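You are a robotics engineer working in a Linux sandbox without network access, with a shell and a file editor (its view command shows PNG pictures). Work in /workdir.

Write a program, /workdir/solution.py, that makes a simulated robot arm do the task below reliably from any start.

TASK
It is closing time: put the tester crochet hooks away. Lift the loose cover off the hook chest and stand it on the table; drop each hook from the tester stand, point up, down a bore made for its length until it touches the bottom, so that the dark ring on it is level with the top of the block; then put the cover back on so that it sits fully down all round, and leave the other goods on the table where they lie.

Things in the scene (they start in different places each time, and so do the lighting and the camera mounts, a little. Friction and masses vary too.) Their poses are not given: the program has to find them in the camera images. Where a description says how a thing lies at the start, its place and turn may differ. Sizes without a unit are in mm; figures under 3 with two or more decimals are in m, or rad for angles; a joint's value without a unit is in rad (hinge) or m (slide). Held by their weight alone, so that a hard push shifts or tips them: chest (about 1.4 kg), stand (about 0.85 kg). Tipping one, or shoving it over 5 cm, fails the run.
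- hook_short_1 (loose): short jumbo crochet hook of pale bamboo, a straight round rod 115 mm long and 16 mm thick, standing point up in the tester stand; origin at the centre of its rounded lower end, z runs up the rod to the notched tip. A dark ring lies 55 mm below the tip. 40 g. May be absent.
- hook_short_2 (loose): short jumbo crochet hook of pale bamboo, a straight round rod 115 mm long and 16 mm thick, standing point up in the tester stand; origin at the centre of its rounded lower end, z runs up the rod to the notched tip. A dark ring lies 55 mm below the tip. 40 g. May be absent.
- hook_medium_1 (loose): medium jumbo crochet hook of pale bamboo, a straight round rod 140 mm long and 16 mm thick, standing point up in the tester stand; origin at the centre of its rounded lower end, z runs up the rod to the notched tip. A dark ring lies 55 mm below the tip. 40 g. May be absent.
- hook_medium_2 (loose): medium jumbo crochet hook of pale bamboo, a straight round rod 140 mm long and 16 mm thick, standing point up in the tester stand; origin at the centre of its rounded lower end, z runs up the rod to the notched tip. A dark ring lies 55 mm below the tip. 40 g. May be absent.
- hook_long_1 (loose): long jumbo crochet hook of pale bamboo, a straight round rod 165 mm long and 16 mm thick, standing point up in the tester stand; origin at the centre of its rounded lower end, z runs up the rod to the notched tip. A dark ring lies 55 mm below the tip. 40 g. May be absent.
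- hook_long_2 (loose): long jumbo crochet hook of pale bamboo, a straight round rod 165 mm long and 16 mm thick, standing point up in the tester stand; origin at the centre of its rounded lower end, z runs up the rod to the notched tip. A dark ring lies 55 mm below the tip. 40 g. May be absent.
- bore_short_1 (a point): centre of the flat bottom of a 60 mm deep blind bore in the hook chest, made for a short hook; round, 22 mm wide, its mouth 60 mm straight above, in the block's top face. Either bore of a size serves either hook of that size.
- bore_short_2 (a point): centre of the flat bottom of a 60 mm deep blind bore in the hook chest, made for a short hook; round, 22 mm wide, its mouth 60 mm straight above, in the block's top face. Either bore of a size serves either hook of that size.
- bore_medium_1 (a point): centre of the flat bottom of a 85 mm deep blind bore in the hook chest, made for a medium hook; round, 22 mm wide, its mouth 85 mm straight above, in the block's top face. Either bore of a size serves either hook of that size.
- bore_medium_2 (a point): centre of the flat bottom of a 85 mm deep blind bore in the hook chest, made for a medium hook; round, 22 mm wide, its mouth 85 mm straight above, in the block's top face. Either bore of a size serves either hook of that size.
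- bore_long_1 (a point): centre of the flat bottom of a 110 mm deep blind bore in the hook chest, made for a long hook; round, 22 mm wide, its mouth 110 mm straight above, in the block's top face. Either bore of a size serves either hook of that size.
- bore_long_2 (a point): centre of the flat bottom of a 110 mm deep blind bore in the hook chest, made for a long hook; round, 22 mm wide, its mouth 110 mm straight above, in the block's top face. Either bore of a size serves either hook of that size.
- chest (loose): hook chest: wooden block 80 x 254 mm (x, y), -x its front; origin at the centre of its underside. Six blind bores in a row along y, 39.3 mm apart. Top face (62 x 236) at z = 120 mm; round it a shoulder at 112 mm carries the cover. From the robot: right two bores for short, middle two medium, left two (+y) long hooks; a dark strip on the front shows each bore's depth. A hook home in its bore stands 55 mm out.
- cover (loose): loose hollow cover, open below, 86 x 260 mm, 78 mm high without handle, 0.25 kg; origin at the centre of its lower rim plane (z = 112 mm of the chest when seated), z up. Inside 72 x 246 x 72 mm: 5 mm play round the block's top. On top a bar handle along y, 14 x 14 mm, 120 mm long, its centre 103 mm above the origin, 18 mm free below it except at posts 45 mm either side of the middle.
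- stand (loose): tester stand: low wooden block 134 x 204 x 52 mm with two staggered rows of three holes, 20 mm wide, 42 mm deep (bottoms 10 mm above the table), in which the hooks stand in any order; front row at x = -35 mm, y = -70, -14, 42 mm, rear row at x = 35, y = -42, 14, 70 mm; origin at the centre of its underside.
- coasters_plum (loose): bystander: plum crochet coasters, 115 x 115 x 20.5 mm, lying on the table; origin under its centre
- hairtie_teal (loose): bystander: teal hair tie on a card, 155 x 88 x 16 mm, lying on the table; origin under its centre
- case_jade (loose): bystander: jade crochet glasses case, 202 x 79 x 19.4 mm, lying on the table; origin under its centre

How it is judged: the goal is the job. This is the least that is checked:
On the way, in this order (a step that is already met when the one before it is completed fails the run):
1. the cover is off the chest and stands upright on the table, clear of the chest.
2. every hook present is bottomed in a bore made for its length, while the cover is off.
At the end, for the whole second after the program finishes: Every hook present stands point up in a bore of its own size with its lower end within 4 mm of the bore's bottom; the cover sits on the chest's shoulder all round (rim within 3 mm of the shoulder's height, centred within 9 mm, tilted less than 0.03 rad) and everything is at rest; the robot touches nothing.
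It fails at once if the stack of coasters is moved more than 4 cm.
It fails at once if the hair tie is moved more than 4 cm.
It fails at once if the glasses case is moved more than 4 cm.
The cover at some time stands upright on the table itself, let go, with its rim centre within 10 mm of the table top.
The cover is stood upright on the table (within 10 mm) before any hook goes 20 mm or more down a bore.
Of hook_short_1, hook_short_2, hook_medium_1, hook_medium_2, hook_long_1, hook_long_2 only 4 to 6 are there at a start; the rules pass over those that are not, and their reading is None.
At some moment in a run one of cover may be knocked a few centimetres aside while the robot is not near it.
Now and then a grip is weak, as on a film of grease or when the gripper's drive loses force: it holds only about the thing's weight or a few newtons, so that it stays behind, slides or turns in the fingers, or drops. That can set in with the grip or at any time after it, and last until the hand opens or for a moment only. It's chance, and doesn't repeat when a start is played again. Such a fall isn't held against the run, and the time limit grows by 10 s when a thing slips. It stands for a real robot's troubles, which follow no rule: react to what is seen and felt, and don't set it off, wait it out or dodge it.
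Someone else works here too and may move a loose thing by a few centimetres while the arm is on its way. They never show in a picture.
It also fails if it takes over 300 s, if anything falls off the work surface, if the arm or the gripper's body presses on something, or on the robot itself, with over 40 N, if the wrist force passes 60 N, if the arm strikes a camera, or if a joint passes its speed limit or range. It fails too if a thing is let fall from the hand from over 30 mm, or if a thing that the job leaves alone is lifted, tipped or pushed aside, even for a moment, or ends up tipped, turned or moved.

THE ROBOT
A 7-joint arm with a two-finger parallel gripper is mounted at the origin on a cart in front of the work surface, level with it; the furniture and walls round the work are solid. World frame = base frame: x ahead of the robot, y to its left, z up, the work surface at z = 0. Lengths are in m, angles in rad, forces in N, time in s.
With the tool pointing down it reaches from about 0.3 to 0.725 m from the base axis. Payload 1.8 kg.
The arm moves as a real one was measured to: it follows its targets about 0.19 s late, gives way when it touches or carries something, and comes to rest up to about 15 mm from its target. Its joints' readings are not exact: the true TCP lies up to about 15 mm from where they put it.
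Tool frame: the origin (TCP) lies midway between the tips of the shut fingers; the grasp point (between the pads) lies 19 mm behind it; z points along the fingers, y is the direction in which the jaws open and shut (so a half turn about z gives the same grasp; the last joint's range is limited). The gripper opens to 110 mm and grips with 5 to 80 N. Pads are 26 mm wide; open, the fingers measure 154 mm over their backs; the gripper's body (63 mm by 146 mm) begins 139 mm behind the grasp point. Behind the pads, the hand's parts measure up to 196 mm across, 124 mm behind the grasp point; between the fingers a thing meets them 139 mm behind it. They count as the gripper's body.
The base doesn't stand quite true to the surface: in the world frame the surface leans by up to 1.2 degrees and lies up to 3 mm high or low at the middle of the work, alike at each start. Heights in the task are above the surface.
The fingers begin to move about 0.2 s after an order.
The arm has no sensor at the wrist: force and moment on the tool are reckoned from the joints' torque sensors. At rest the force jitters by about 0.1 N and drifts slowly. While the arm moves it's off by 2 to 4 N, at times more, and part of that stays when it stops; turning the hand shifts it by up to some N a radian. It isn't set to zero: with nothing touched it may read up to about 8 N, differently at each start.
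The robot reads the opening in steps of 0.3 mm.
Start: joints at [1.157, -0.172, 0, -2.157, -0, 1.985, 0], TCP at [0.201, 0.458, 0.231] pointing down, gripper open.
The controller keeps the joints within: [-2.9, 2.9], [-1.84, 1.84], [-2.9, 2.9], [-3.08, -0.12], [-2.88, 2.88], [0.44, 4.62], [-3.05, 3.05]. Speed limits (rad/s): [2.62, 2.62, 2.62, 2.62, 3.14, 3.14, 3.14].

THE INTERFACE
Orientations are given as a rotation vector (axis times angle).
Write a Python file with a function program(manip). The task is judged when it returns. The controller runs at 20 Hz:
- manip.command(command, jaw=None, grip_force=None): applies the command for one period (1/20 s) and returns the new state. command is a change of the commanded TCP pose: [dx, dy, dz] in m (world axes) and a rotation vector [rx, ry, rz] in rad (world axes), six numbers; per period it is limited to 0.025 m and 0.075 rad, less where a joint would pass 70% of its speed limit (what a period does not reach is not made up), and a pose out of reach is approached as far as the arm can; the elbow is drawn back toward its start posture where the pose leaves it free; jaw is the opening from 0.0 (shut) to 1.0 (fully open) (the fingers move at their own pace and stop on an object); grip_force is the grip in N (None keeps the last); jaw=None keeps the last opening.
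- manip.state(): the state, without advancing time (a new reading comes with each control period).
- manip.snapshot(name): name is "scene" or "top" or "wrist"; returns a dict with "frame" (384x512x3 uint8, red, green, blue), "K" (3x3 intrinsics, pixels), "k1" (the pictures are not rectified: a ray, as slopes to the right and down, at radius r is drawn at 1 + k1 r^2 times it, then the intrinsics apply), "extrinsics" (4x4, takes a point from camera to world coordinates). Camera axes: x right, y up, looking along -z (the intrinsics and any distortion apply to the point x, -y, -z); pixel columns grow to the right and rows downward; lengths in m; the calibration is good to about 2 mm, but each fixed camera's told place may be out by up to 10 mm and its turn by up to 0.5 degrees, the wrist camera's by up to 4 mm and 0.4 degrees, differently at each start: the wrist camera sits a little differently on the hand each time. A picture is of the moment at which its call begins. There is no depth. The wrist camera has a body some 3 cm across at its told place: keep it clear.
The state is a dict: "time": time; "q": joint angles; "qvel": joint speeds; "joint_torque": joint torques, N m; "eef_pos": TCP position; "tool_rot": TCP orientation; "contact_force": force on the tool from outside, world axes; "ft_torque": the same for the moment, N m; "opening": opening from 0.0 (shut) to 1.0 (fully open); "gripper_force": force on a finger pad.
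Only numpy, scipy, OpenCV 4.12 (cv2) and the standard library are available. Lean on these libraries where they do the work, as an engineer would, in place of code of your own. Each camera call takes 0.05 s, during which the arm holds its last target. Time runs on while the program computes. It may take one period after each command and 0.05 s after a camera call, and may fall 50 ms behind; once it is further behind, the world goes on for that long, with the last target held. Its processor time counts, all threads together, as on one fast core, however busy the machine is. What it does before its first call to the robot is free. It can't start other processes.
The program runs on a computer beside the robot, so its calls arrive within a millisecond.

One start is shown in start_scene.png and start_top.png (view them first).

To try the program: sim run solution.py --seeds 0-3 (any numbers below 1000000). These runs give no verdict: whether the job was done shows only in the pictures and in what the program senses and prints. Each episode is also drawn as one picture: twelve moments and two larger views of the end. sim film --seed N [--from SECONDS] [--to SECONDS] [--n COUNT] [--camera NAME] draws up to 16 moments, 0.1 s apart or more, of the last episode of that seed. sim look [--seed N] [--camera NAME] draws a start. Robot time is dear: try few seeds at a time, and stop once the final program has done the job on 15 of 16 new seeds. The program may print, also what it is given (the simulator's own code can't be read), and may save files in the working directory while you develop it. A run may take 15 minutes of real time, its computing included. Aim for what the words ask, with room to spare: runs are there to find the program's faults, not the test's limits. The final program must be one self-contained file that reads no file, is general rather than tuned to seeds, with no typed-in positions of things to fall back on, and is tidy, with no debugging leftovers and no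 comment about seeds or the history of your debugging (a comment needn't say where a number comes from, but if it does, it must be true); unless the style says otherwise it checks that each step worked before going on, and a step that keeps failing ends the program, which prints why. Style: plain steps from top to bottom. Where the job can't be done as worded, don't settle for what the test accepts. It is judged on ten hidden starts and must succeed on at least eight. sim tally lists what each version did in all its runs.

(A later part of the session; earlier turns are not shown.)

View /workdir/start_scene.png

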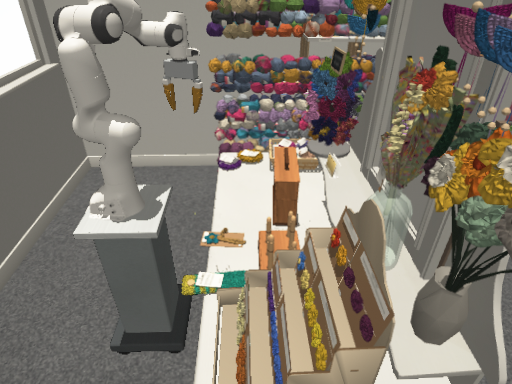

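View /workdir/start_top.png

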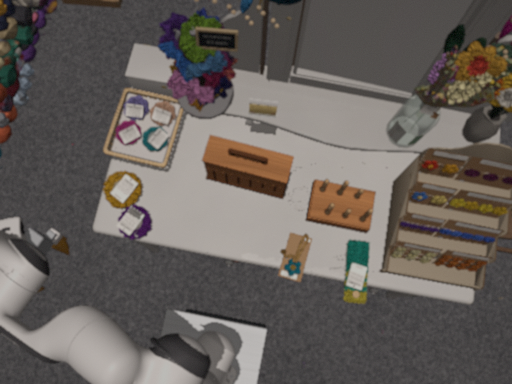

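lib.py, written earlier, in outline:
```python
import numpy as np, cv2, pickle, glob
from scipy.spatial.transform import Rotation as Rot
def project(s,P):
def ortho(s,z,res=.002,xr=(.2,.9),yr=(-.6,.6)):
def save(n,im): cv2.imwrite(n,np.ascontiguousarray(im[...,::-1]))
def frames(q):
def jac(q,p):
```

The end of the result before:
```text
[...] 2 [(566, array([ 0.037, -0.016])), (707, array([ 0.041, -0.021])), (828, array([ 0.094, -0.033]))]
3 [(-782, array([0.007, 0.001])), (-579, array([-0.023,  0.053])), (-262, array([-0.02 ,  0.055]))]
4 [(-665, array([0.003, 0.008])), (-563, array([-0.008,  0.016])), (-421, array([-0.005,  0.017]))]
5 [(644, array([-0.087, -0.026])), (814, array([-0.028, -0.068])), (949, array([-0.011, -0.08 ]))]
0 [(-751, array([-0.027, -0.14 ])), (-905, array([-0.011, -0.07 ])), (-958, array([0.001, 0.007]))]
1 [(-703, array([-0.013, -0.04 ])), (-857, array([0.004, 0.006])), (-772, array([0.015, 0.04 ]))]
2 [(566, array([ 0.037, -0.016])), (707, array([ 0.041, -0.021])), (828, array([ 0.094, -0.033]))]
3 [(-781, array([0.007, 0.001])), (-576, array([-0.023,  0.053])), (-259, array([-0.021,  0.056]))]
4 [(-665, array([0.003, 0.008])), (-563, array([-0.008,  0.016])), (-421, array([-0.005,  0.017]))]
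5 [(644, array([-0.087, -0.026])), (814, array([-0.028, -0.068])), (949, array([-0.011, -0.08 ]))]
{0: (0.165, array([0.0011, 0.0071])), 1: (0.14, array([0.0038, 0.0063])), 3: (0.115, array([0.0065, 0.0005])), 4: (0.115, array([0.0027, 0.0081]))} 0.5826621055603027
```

```bash
cd /workdir; sed -i '/print(hole/d' hooks.py
cat > rec.py <<'E'

import pickle as _pk, time as _tm, traceback as _tb
_prog = program
class _Rec:
    def __init__(s, m): s.m, s.log, s.shots = m, [], []
    def state(s): return s.m.state()
    def command(s, c, jaw=None, grip_force=None):
        r = s.m.command(c, jaw, grip_force); a = _ARM[0]
        s.log.append(dict(r, goal=a.past[-4], trim=a.trim.copy(), jaw=jaw)); return r
    def snapshot(s, n):
        import sys
        st = s.m.state(); r = s.m.snapshot(n); f = sys._getframe(2)
        s.shots.append((n, r, st, f.f_code.co_name + '<' + f.f_back.f_code.co_name)); return r
_ARM = []
_init = Arm.__init__
def _i(self, m): _ARM[:] = [self]; _init(self, m)
Arm.__init__ = _i
def dbg(*a):
    with np.printoptions(precision=4, suppress=True, linewidth=200): print('%.1f' % _ARM[0].state['time'], *a)
def program(manip):
    r = _Rec(manip)
    try: _prog(r)
    except Exception: print(_tb.format_exc())
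    name = 'd/run_%d.pkl' % (_tm.time() * 1000 % 1e9); print('saved', name)
    _pk.dump((r.log, r.shots, _ARM[0].mount), open(name, 'wb'))
E
cat > main0.py <<'E'
WIDE=np.array([.02,.02,.006,.1,.004,.004])
def descend(arm,z,speed,limit=4):
    f0=arm.state['contact_force'][2];p=arm.goal[0].copy()
    while p[2]>z:
        p=p-[0,0,speed*PERIOD];arm.step((p,arm.goal[1]))
        if arm.state['contact_force'][2]-f0>limit: break
    dbg('descended',arm.pose[0],z,arm.state['contact_force'][2]-f0)
def locate(v,b,p):
    q,s=fit_outline(v,b,search_outline(v,b,p,.03,.1),WIDE);dbg('loc',q,round(s,2));return q
def program(manip):
    arm=Arm(manip);arm.mount,_=find_mount(arm.look(),1)
    r=first_look(View(manip.snapshot('top')));ch=max(r[0],key=lambda a:a[1])[0];st=max(r[1],key=lambda a:a[1])[0]
    ch[4]=st[4]=-.018
    arm.move(np.array([.3,.36,.3]),hand_down(-.2))
    R=hand_down(ch[3]);arm.move(place(ch,[0,-.05,.29]),R,within=.003);ch=locate(arm.look(),SHUT_CHEST,ch)
    R=lambda p:attitude(p)@hand_down(0)
    arm.jaw=.5;arm.move(place(ch,[0,0,.25]),R(ch),within=.001);ch=locate(arm.look(),SHUT_CHEST,ch)
    arm.move(place(ch,[0,0,.2]),R(ch),.1,within=.001);arm.look()
    arm.jaw=0;arm.grip=40;arm.wait(1.2);dbg(arm.state['opening']*110,arm.state['gripper_force'],arm.state['contact_force']);arm.look()
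    arm.move(place(ch,[0,0,.24]),speed=.1,within=.002);dbg(arm.state['contact_force']);arm.look()
    cv=ch.copy();cv[0]=.665 if ch[0]<.54 else .41
    arm.move(place(cv,[0,0,.24]),within=.002);ch=locate(arm.look(),CHEST,ch)
    arm.move(place(cv,[0,0,.105]),speed=.15,within=.002);descend(arm,.07,.025);arm.look()
    arm.jaw=.5;arm.wait(.8);arm.move(place(cv,[0,0,.22]),within=.003);cv=locate(arm.look(),COVER,cv)
    arm.jaw=1;arm.move(place(ch,[0,-.08,.25]),within=.003);ch=locate(arm.look(),CHEST,ch)
    G=[]
    for o in([0,.03,.23],[-.09,-.06,.25]):
        arm.move(place(st,o),R(st),within=.003);v=arm.look();st=locate(v,STAND,st);G.append((v,st))
    H=survey(G);dbg(H);used=set()
    for hole in sorted(H,key=lambda h:-HOLES[h,1]):
        L=H[hole][0];k=2*LENGTHS.index(L);k+=k in used;used.add(k)
        arm.jaw=.45;arm.move(place(st,[*HOLES[hole],.2]),R(st),within=.0015);st=locate(arm.look(),STAND,st)
        arm.move(place(st,[*HOLES[hole],.01+L-.043]),R(st),.12,within=.001);arm.look()
        arm.jaw=0;arm.grip=20;arm.wait(1.0);dbg(arm.state['opening']*110,arm.state['gripper_force']);arm.look()
        arm.move(place(st,[*HOLES[hole],.07+L-.043]),speed=.12,within=.003);arm.look()
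        arm.move(place(st,[*HOLES[hole],.19+L-.043]))
        arm.move(place(ch,[0,-.13,.19+L-.043]),R(ch),within=.003);ch=locate(arm.look(),CHEST,ch)
        y=(k-2.5)*.0393
        arm.move(place(ch,[0,y,.19+L-.043]),R(ch))
        arm.move(place(ch,[0,y,.135+L-.043]),R(ch),.12,within=.001);v=arm.look();ch,s=fit_outline(v,CHEST,ch,np.array([.01,.01,.001,.01,.002,.002]));dbg(ch,s)
        arm.move(place(ch,[0,y,.13+L-.043]),R(ch),within=.001);arm.look();manip.snapshot('scene')
        descend(arm,ch[2]+.14,.05,5);descend(arm,ch[2]+.115,.02);arm.look()
        if arm.pose[0][2]>.16: return
        arm.jaw=.4;arm.wait(.7);arm.look();arm.move(place(ch,[0,y,.22]),within=.005);arm.look()
E
cat vis.py hooks.py arm.py main0.py rec.py > dev.py; sim run dev.py --seeds 0
```

```text
seed 0: ran (96.67 s, 0.82 s of it while the program computed)
  peaks (forces smoothed over 0.04 s; joint_speed as a share of its limit): {'wrist_N': 23.29, 'joint_speed': 0.47}; upsets: ['cover knocked at 51.6 s']
  printed:
    4.9 loc [ 0.4842  0.0115  0.0024 -0.241  -0.0178 -0.0002] 0.89
    7.2 loc [ 0.4839  0.0129  0.0038 -0.2382 -0.0197  0.0004] 0.99
    10.9 11.718733031674207 39.93258560261893 [-0.4702  3.192  -5.5878]
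    13.3 [ 0.0331  1.4568 -6.2104]
    15.9 loc [ 0.4886  0.0155  0.0089 -0.2438 -0.019  -0.0011] 0.86
    19.7 descended [0.6583 0.0148 0.0915] 0.07 8.56632228389293
    23.0 loc [ 0.6757  0.0127  0.005  -0.2377 -0.0202  0.0004] 1.05
    25.2 loc [ 0.4848  0.011   0.0022 -0.239  -0.0188 -0.0014] 0.99
    28.1 loc [ 0.5842 -0.3303  0.0083  0.1824 -0.019  -0.0004] 0.93
    30.6 loc [ 0.5824 -0.3328  0.0061  0.1857 -0.0195  0.0008] 0.91
    30.6 {0: (0.165, array([0.0037, 0.0227])), 1: (0.14, array([0.0044, 0.0229])), 3: (0.115, array([-0.0035,  0.0237])), 4: (0.115, array([-0.0014,  0.0224]))}
    33.6 loc [ 0.5843 -0.3291  0.0076  0.1798 -0.0202 -0.0007] 1.0
    37.9 13.67185520361991 19.987313525552963
    43.0 loc [ 0.4844  0.0102  0.0024 -0.2383 -0.0189 -0.0015] 0.99
    45.8 [ 0.4845  0.0123  0.0023 -0.2363 -0.0189 -0.0015] 0.9032258064516129
    48.3 descended [ 0.4554 -0.0787  0.1932] 0.14229863814469737 5.882788793543519
    51.6 descended [ 0.4623 -0.0795  0.1346] 0.11729863814469736 5.03858222367896
    57.8 loc [ 0.5838 -0.3315  0.0058  0.1823 -0.0225  0.0005] 0.95
    61.8 13.67185520361991 19.999906870789346
    66.9 loc [ 0.4841  0.0092  0.0024 -0.2424 -0.0189 -0.0016] 1.0
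    69.5 [ 0.4844  0.0128  0.0028 -0.2407 -0.0188 -0.0016] 0.9397590361445783
    73.4 descended [ 0.4786 -0.0021  0.1499] 0.14276006486305276 0.7587668052477436
    74.2 descended [ 0.4797 -0.0017  0.1327] 0.11776006486305275 10.147976578401689
    80.9 loc [ 0.5836 -0.3301  0.0046  0.177  -0.0231 -0.0003] 0.95
    85.2 13.020814479638009 20.015748734836052
    90.5 loc [ 0.4842  0.0102  0.0023 -0.2405 -0.0189 -0.0016] 0.98
    92.3 [ 0.4847  0.0145  0.0026 -0.2389 -0.0189 -0.0017] 1.0222222222222221
    94.6 descended [ 0.4683 -0.0387  0.2011] 0.14257067911993068 17.09562914826955
    95.3 descended [ 0.4716 -0.0395  0.2002] 0.11757067911993069 4.137331802573723
    saved d/run_217053859.pkl
seed 0 drawn, picture: /workdir/pics/film_15_0.png
1 run
```

```bash
cd /workdir; cat > show.py <<'E'
from lib import *
import sys
log,S,mount=pickle.load(open(sys.argv[1],'rb'));t0,t1=float(sys.argv[2]),float(sys.argv[3])
crop=len(sys.argv)>4
ims=[]
for n,r,st,who in S:
    if t0<=st['time']<=t1:
        im=(255*(r['frame']/255.)**.7).astype('u1')
        if crop: im=cv2.resize(im[130:330,185:335],None,fx=2,fy=2,interpolation=cv2.INTER_CUBIC)
        cv2.putText(im,'%.1f %s'%(st['time'],who),(3,14),0,.5,(255,0,0));ims.append(im)
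c=6 if crop else 4
while len(ims)%c: ims.append(ims[0]*0)
save('m.png',np.vstack([np.hstack(ims[i:i+c]) for i in range(0,len(ims),c)]))
L=[s for s in log if t0<=s['time']<=t1]
e=np.array([np.r_[s['eef_pos']-s['goal'][0],(Rot.from_rotvec(s['tool_rot'])*Rot.from_matrix(s['goal'][1]).inv()).as_rotvec()] for s in L])
A=lambda k:np.array([s[k] for s in L])
plot([('t0=%.1f pos'%L[0]['time'],A('eef_pos').T),('err',np.clip(e[:,:3].T,-.01,.01)),('rot',np.clip(e[:,3:].T,-.03,.03)),('F',A('contact_force').T),('trim 2 4 5 6',A('trim').T[[1,3,4,5]]),('open',[A('opening')]),('gf',[A('gripper_force')])],'m2.png',h=160)
E
python3 show.py d/run_217053859.pkl 7 56
```

View /workdir/m.png

View /workdir/m2.png

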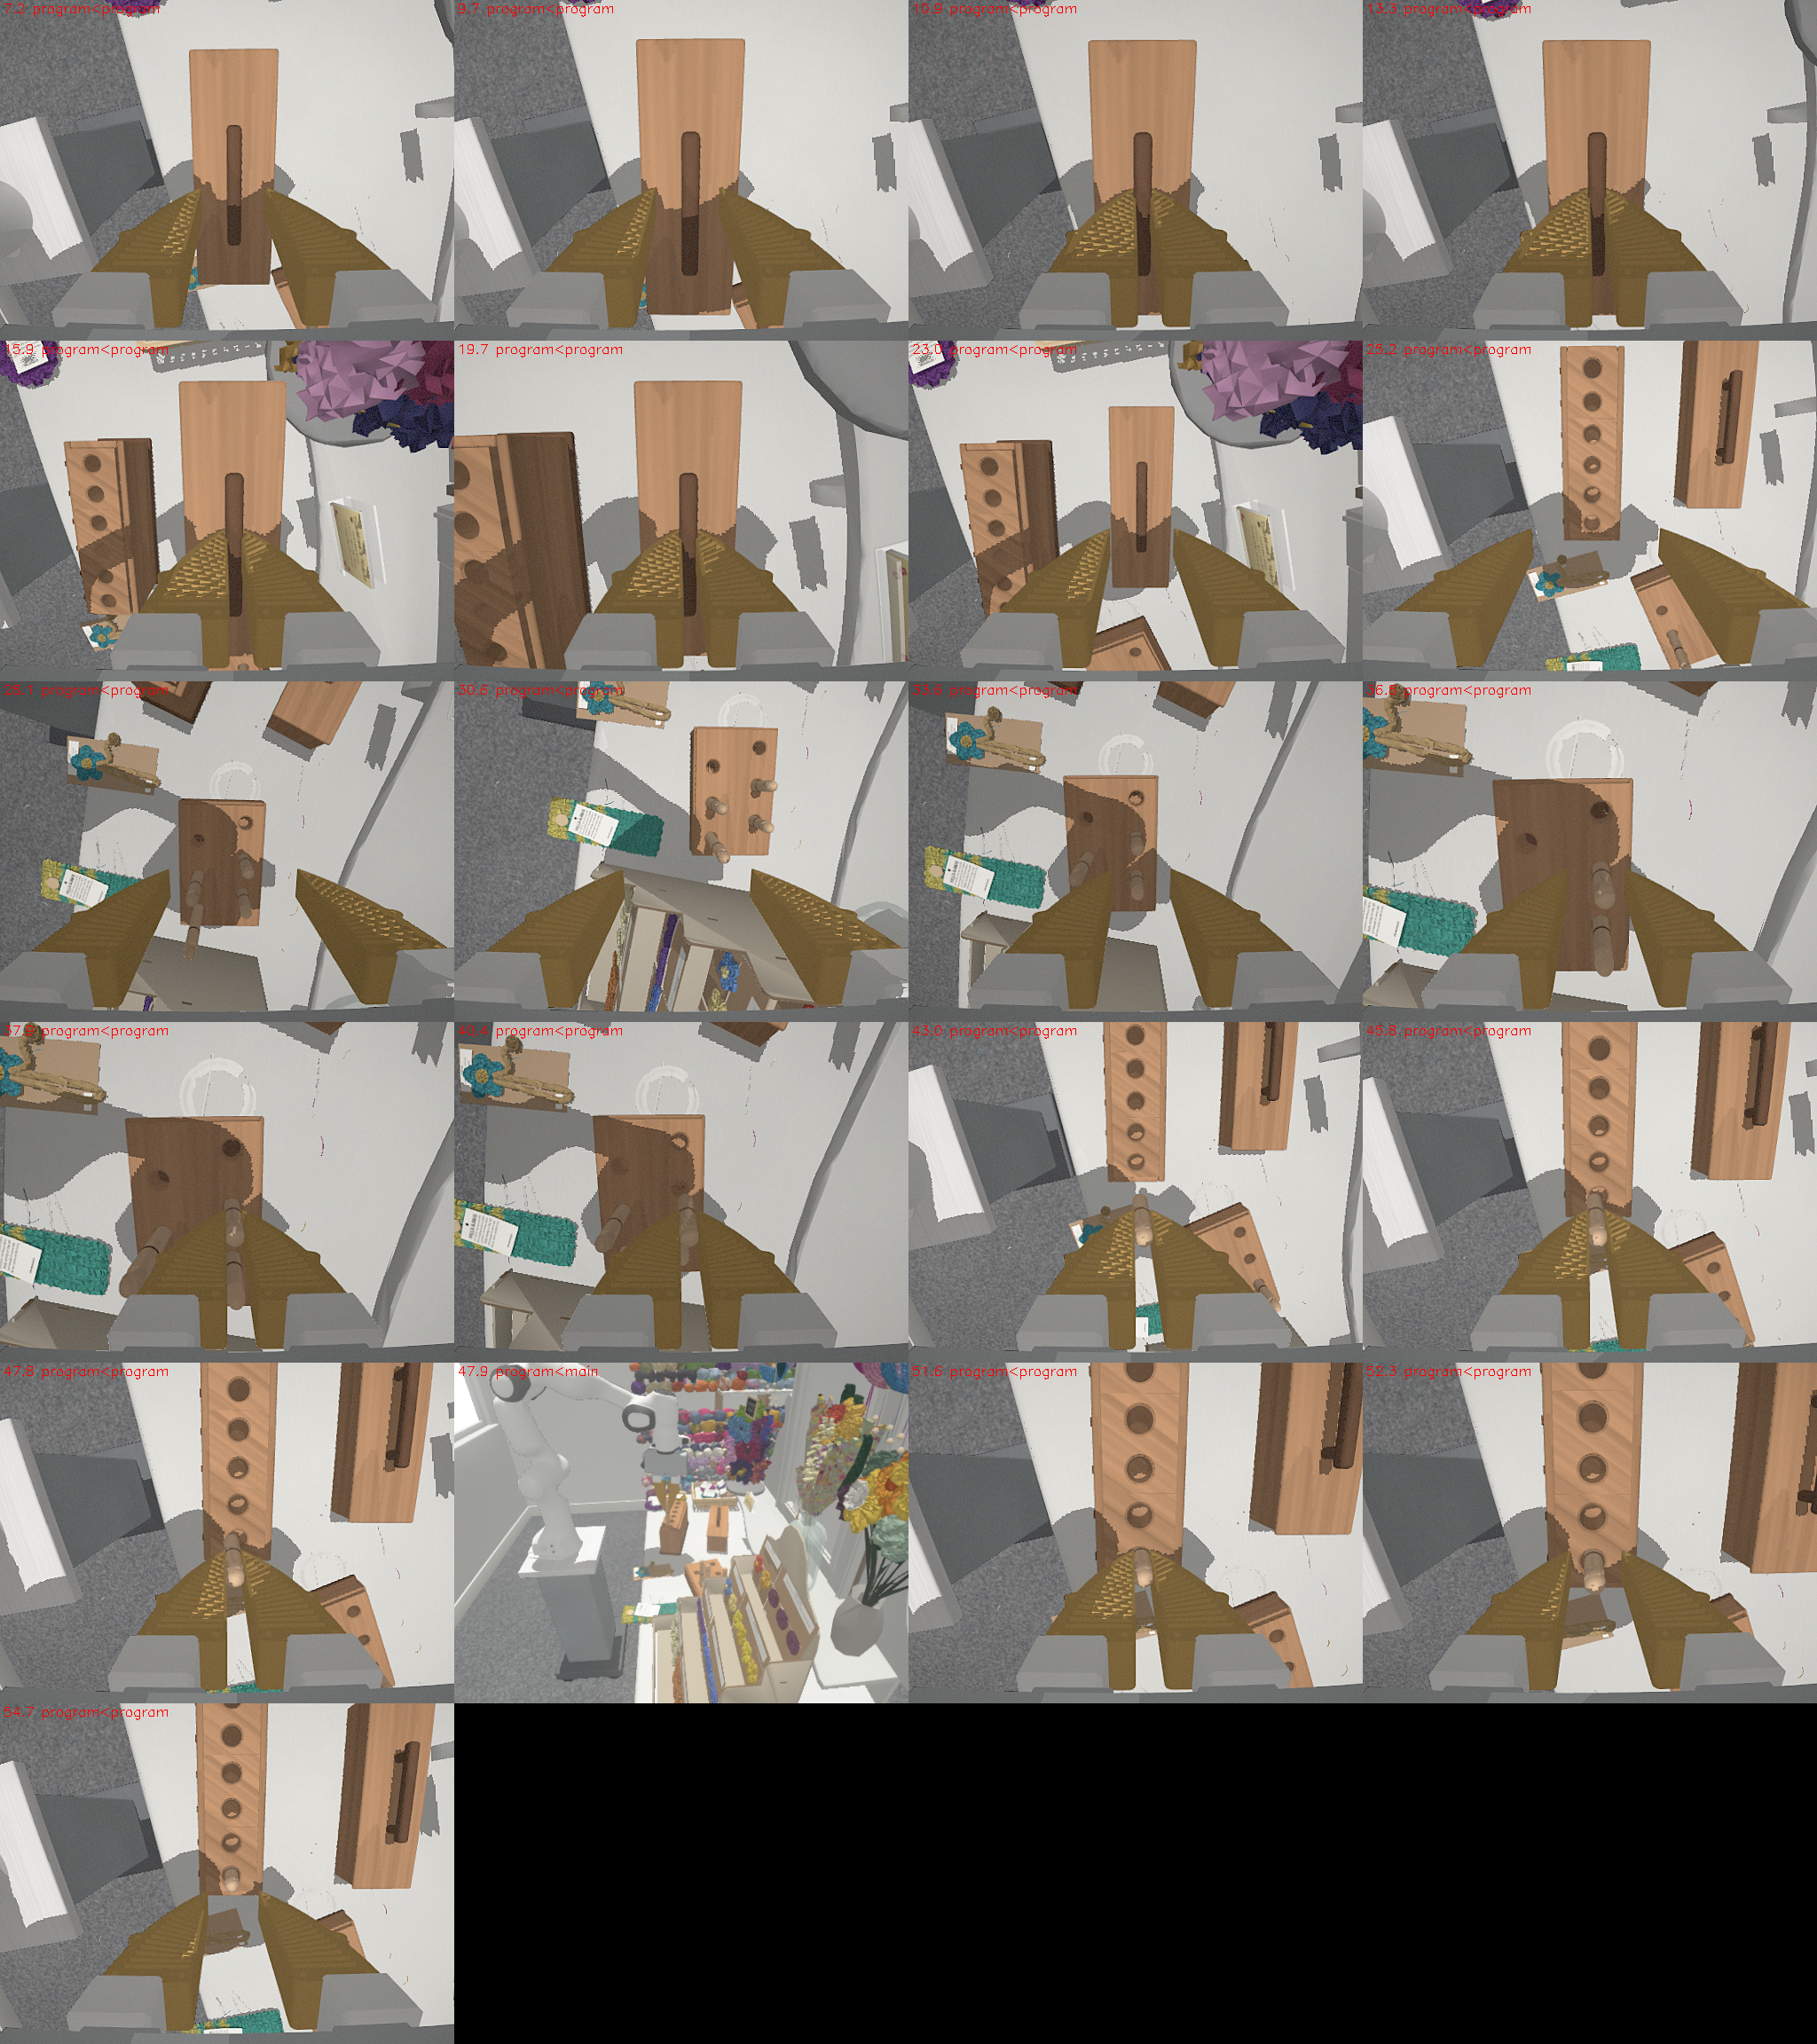

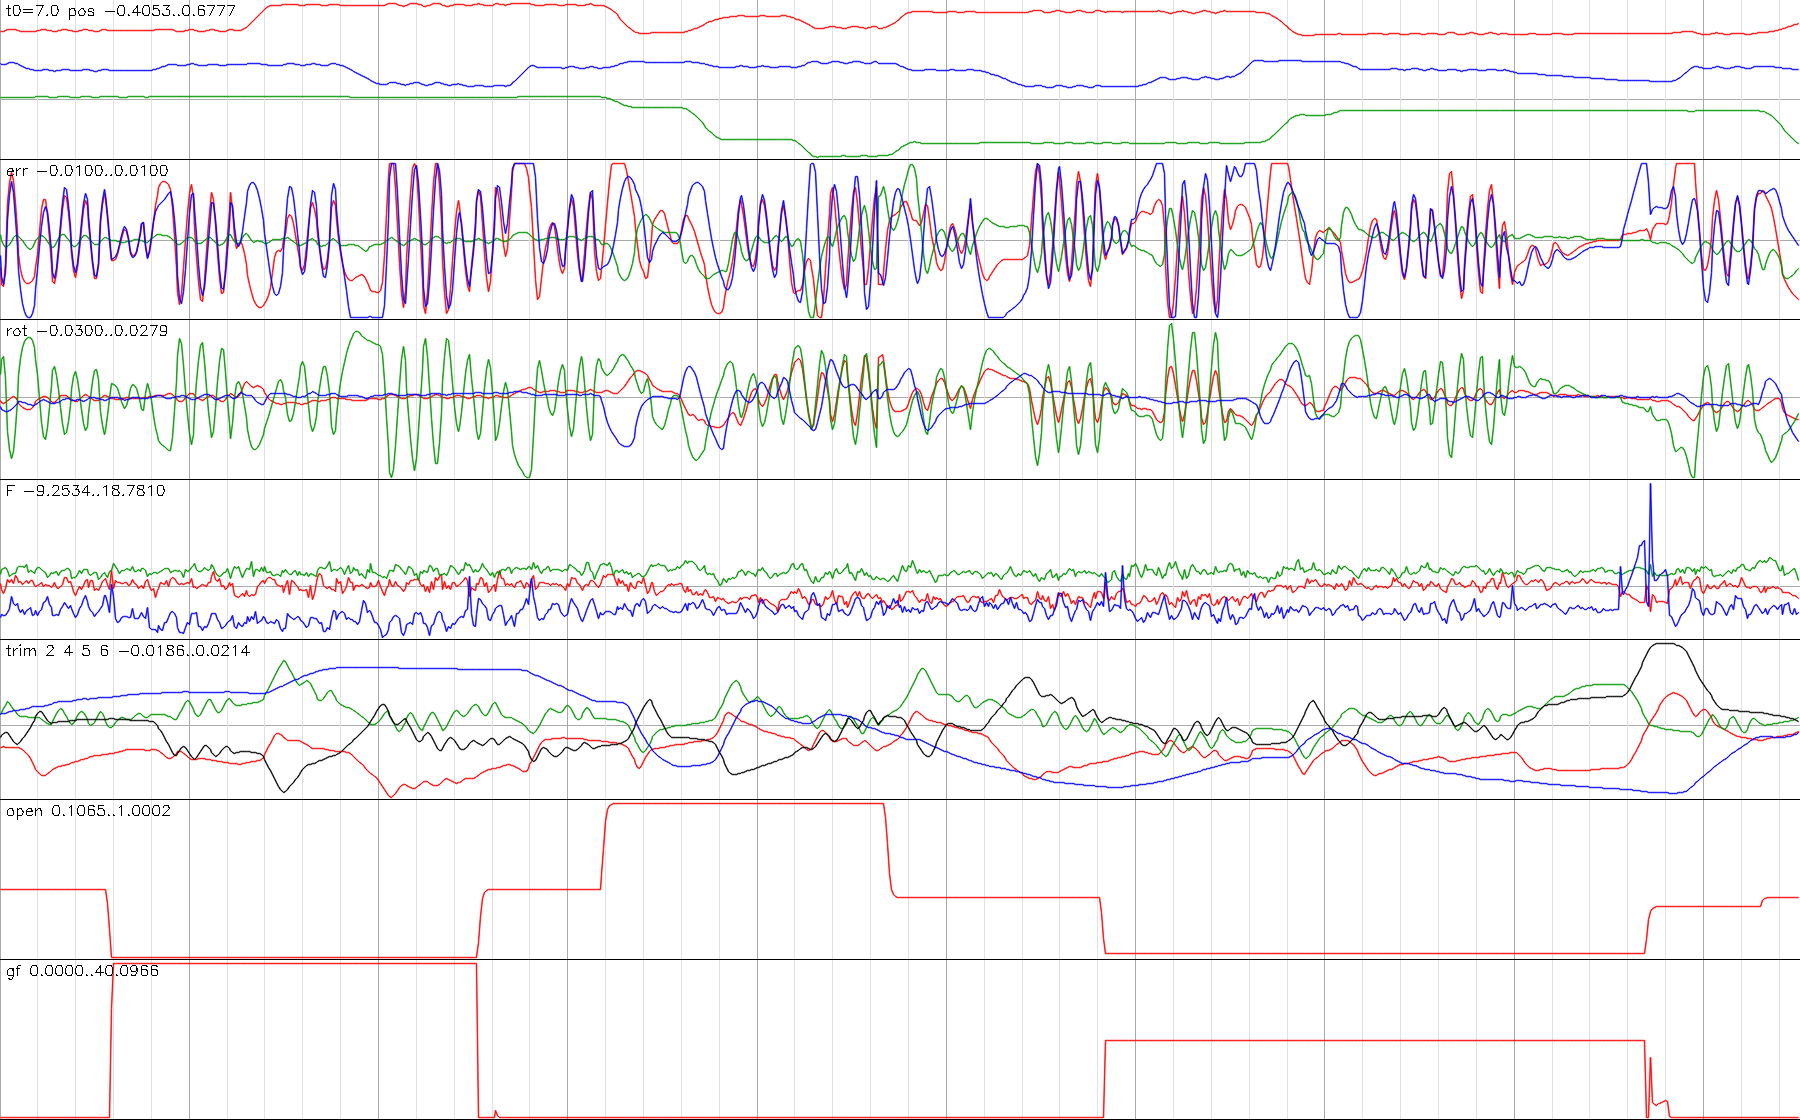

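```bash
cd /workdir; sed -i 's/jaw=jaw))/jaw=jaw, c=np.array(c)))/' rec.py
cat > ident.py <<'E'
from lib import *
from scipy.optimize import least_squares
exec(open('vis.py').read()+open('arm.py').read())
def fk(q):
    T=frames(q)[-1];return T[:3,3]+.3483*T[:3,2],T[:3,:3]
def ik(pose,q):
    q=q.copy()
    for _ in range(3):
        p=fk(q);q+=np.linalg.pinv(jac(q,p[0]))@difference(pose,p)
    return q
log,S=pickle.load(open('d/p1.pkl','rb'))
A=[(np.array([s['q'] for s in log]),np.array([ik((s['cmd'],rotation(s['cmdr'])),s['q']) for s in log]),np.array([s['qvel'] for s in log]))]
log,S,_=pickle.load(open('d/run_217053859.pkl','rb'))
Q=[];T=[];V=[]
for k in range(1,len(log)-5):
    s=log[k-1];goal=log[k+4]['goal'];pg=log[k+3]['goal'];J=jacobian(s['q'],s['eef_pos']);inv=J.T@np.linalg.inv(J@J.T+1e-4*np.eye(6))
    e=inv@difference(log[k]['goal'],(s['eef_pos'],rotation(s['tool_rot'])));sp=inv@difference(goal,pg)/.05
    qt=ik(shifted(goal,J@(STICTION*np.clip((.25*sp+e)/.004,-1,1)+log[k]['trim'])),log[k]['q'])
    n=round((log[k]['time']-s['time'])/.05)
    for i in range(n-1): Q.append(s['q']+(log[k]['q']-s['q'])*(i+1)/n);T.append(T[-1] if T else qt);V.append(s['qvel'])
    Q.append(log[k]['q']);T.append(qt);V.append(log[k]['qvel'])
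Q,T,V=map(np.array,(Q,T,V))
A+= [(Q[a:b],T[a:b],V[a:b]) for a,b in((20,190),(440,720),(780,940))]
pickle.dump(A,open('d/ident.pkl','wb'))
def sim(P,Q,T,V):
    w2,tau,d,g,dl=P;q=Q[0].copy();v=V[0].copy();out=[q.copy()];n=5;h=.05/n
    t=np.arange(len(T)*n)/n
    U=np.stack([np.interp(t-dl[j]/.05,np.arange(len(T)),T[:,j]) for j in range(7)],1)
    for i in range(1,(len(T)-1)*n+1):
        v=(v+h*w2*(U[i]-q-g))/(1+h*w2*tau);v=np.sign(v)*np.maximum(abs(v)-h*w2*d/(1+h*w2*tau),0);q=q+h*v
        if i%n==0: out.append(q)
    return np.array(out)
P=np.array([[200.]*7,[.15]*7,[.003,.015,.003,.02,.016,.024,.01],[0]*7,[.02]*7]);sc=np.array([50,.02,.003,.003,.02])
res=lambda P:np.vstack([sim(P,*a)-a[0] for a in A])
for it in range(12):
    r=res(P);Js=[]
    for k in range(5):
        D=P.copy();D[k]+=sc[k]*.1;Js.append((res(D)-r)*10)
    Js=np.array(Js)
    for j in range(7):
        Jj=Js[:,:,j].T;P[:,j]-=np.clip(np.linalg.solve(Jj.T@Jj+1e-5*np.eye(5),Jj.T@r[:,j]),-1,1)*sc*.7
    P[0]=np.maximum(P[0],30)
print(P,r.std(0));np.save('d/P.npy',P)
a=A[2];s=sim(P,*a)
plot([(f'j{j+1}',[np.clip(a[0][:,j]-a[1][:,j],-.06,.06),np.clip(s[:,j]-a[1][:,j],-.06,.06)]) for j in range(7)],'m.png',h=160)
E
python3 ident.py
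```

View /workdir/m.png

```text
[[ 30.     187.032   66.563  614.9242 613.6624 620.     136.5764]
 [  0.1936   0.133    0.2592   0.1558   0.1566   0.1117   0.1404]
 [  0.0012   0.0084  -0.0018   0.0149   0.0131   0.0228   0.0113]
 [  0.0034  -0.0053  -0.0073   0.0031  -0.0022  -0.0029  -0.0009]
 [ -0.0749   0.1395  -0.0577   0.121    0.0593   0.1086   0.0573]] [0.0074 0.0078 0.009  0.009  0.0053 0.0086 0.0052]
```

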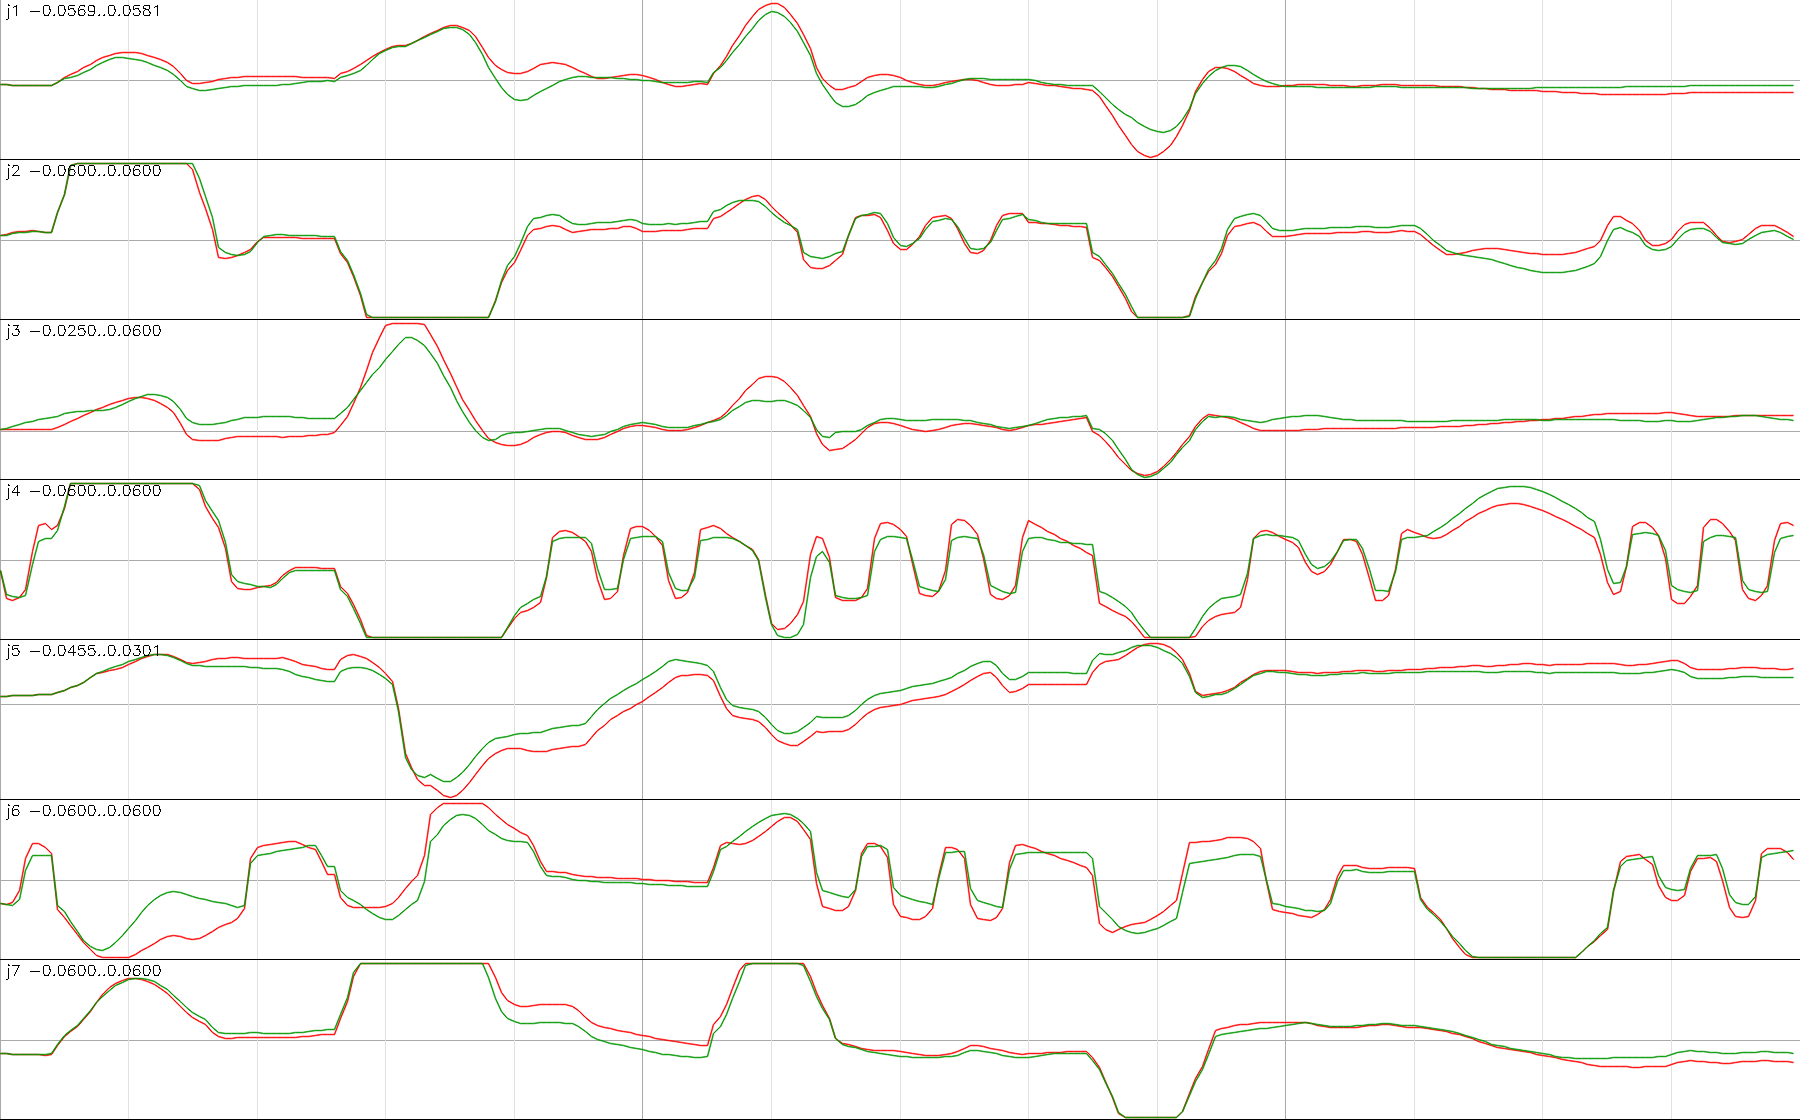

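```bash
cd /workdir; cat > tune.py <<'E'
import numpy as np
from scipy.optimize import differential_evolution
rng=np.random.default_rng(0);N=120
d=.016*rng.uniform(.65,1.4,N);w2=rng.uniform(150,600,N);tau=rng.uniform(.11,.16,N);dl=rng.integers(6,13,N);g0=rng.uniform(-.005,.005,N);gs=rng.uniform(-.015,.015,N)
r=[np.zeros(N)];W=[0]
for m,(amp,n,wait,w) in enumerate([(.4,30,20,1),(.1,20,20,1),(.006,6,20,1),(.15,50,10,2),(.3,20,20,1),(.03,20,20,1),(.004,6,24,1)]):
    a=rng.uniform(-1,1,N)*amp;u=np.linspace(0,1,n+1)[1:];u=u if w==2 else u*u*(3-2*u);b=r[-1]
    r+=[b+a*s for s in u]+[b+a]*wait;W+=[1 if w==2 and i>8 else .05 for i in range(n)]+[.1 if i<9 else 1 for i in range(wait)]
r=np.array(r);W=np.array(W)
def run(x,full=False):
    c,e1,ks,ki,kp,lead,lag,clip,calm=x
    q=np.zeros(N);v=q*0;side=q*0;trim=q*0;U=np.zeros((len(r)*5+30,N));E=[];ix=np.arange(N)
    i0=int(lag);f=lag-i0
    for k in range(1,len(r)):
        rd=lambda k:(1-f)*r[max(k-i0,0)]+f*r[max(k-i0-1,0)]
        e=rd(k)-q;ev=(rd(k)-rd(k-1))/.05-v;dr=r[k]-r[k-1];ep=e+lead*ev
        side=np.clip(side+dr/e1+ks*.05*ep/.016,-1,1)
        trim=trim+ki*.05*np.clip(ep,-clip,clip)/(1+(dr/.05/calm)**2)
        u=r[k]+trim+c*.016*side+kp*np.clip(ep,-.02,.02)
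        for i in range(5):
            j=k*5+i+20;U[j]=u
            v=(v+.01*w2*(U[j-dl,ix]-q-g0-gs*q))/(1+.01*w2*tau);v=np.sign(v)*np.maximum(abs(v)-.01*w2*d/(1+.01*w2*tau),0);q=q+.01*v
        E.append(r[max(k-4,0)]-q)
    E=np.array(E)
    return E if full else np.sqrt((E**2).mean(1)@W[1:]/W.sum())
if __name__=='__main__':
    o=differential_evolution(run,[(0,1.2),(.001,.02),(0,15),(0,4),(0,1.5),(0,.3),(3,7),(.002,.02),(.05,1)],maxiter=25,popsize=8,workers=4,updating='deferred',polish=False,seed=1)
    print(o.x.round(3),o.fun)
    print(run([0,1,0,0,0,0,5,.01,1]),run([0,1,0,2,0,0,5,.01,.4]))
    from lib import plot
    E=np.clip(run(o.x,True),-.01,.01);plot([(str(d[i:i+4].round(3)),E[:,i:i+4].T) for i in range(0,20,4)],'m.png')
E
time python3 tune.py
```

View /workdir/m.png

```text
[9.1800e-01 1.0000e-03 1.4295e+01 3.0580e+00 1.1740e+00 5.8000e-02
 4.7980e+00 7.0000e-03 1.1000e-01] 0.0012431417007888626
0.01562927985642935 0.008222684764724002

real	0m30.259s
user	1m36.615s
sys	0m0.426s
```

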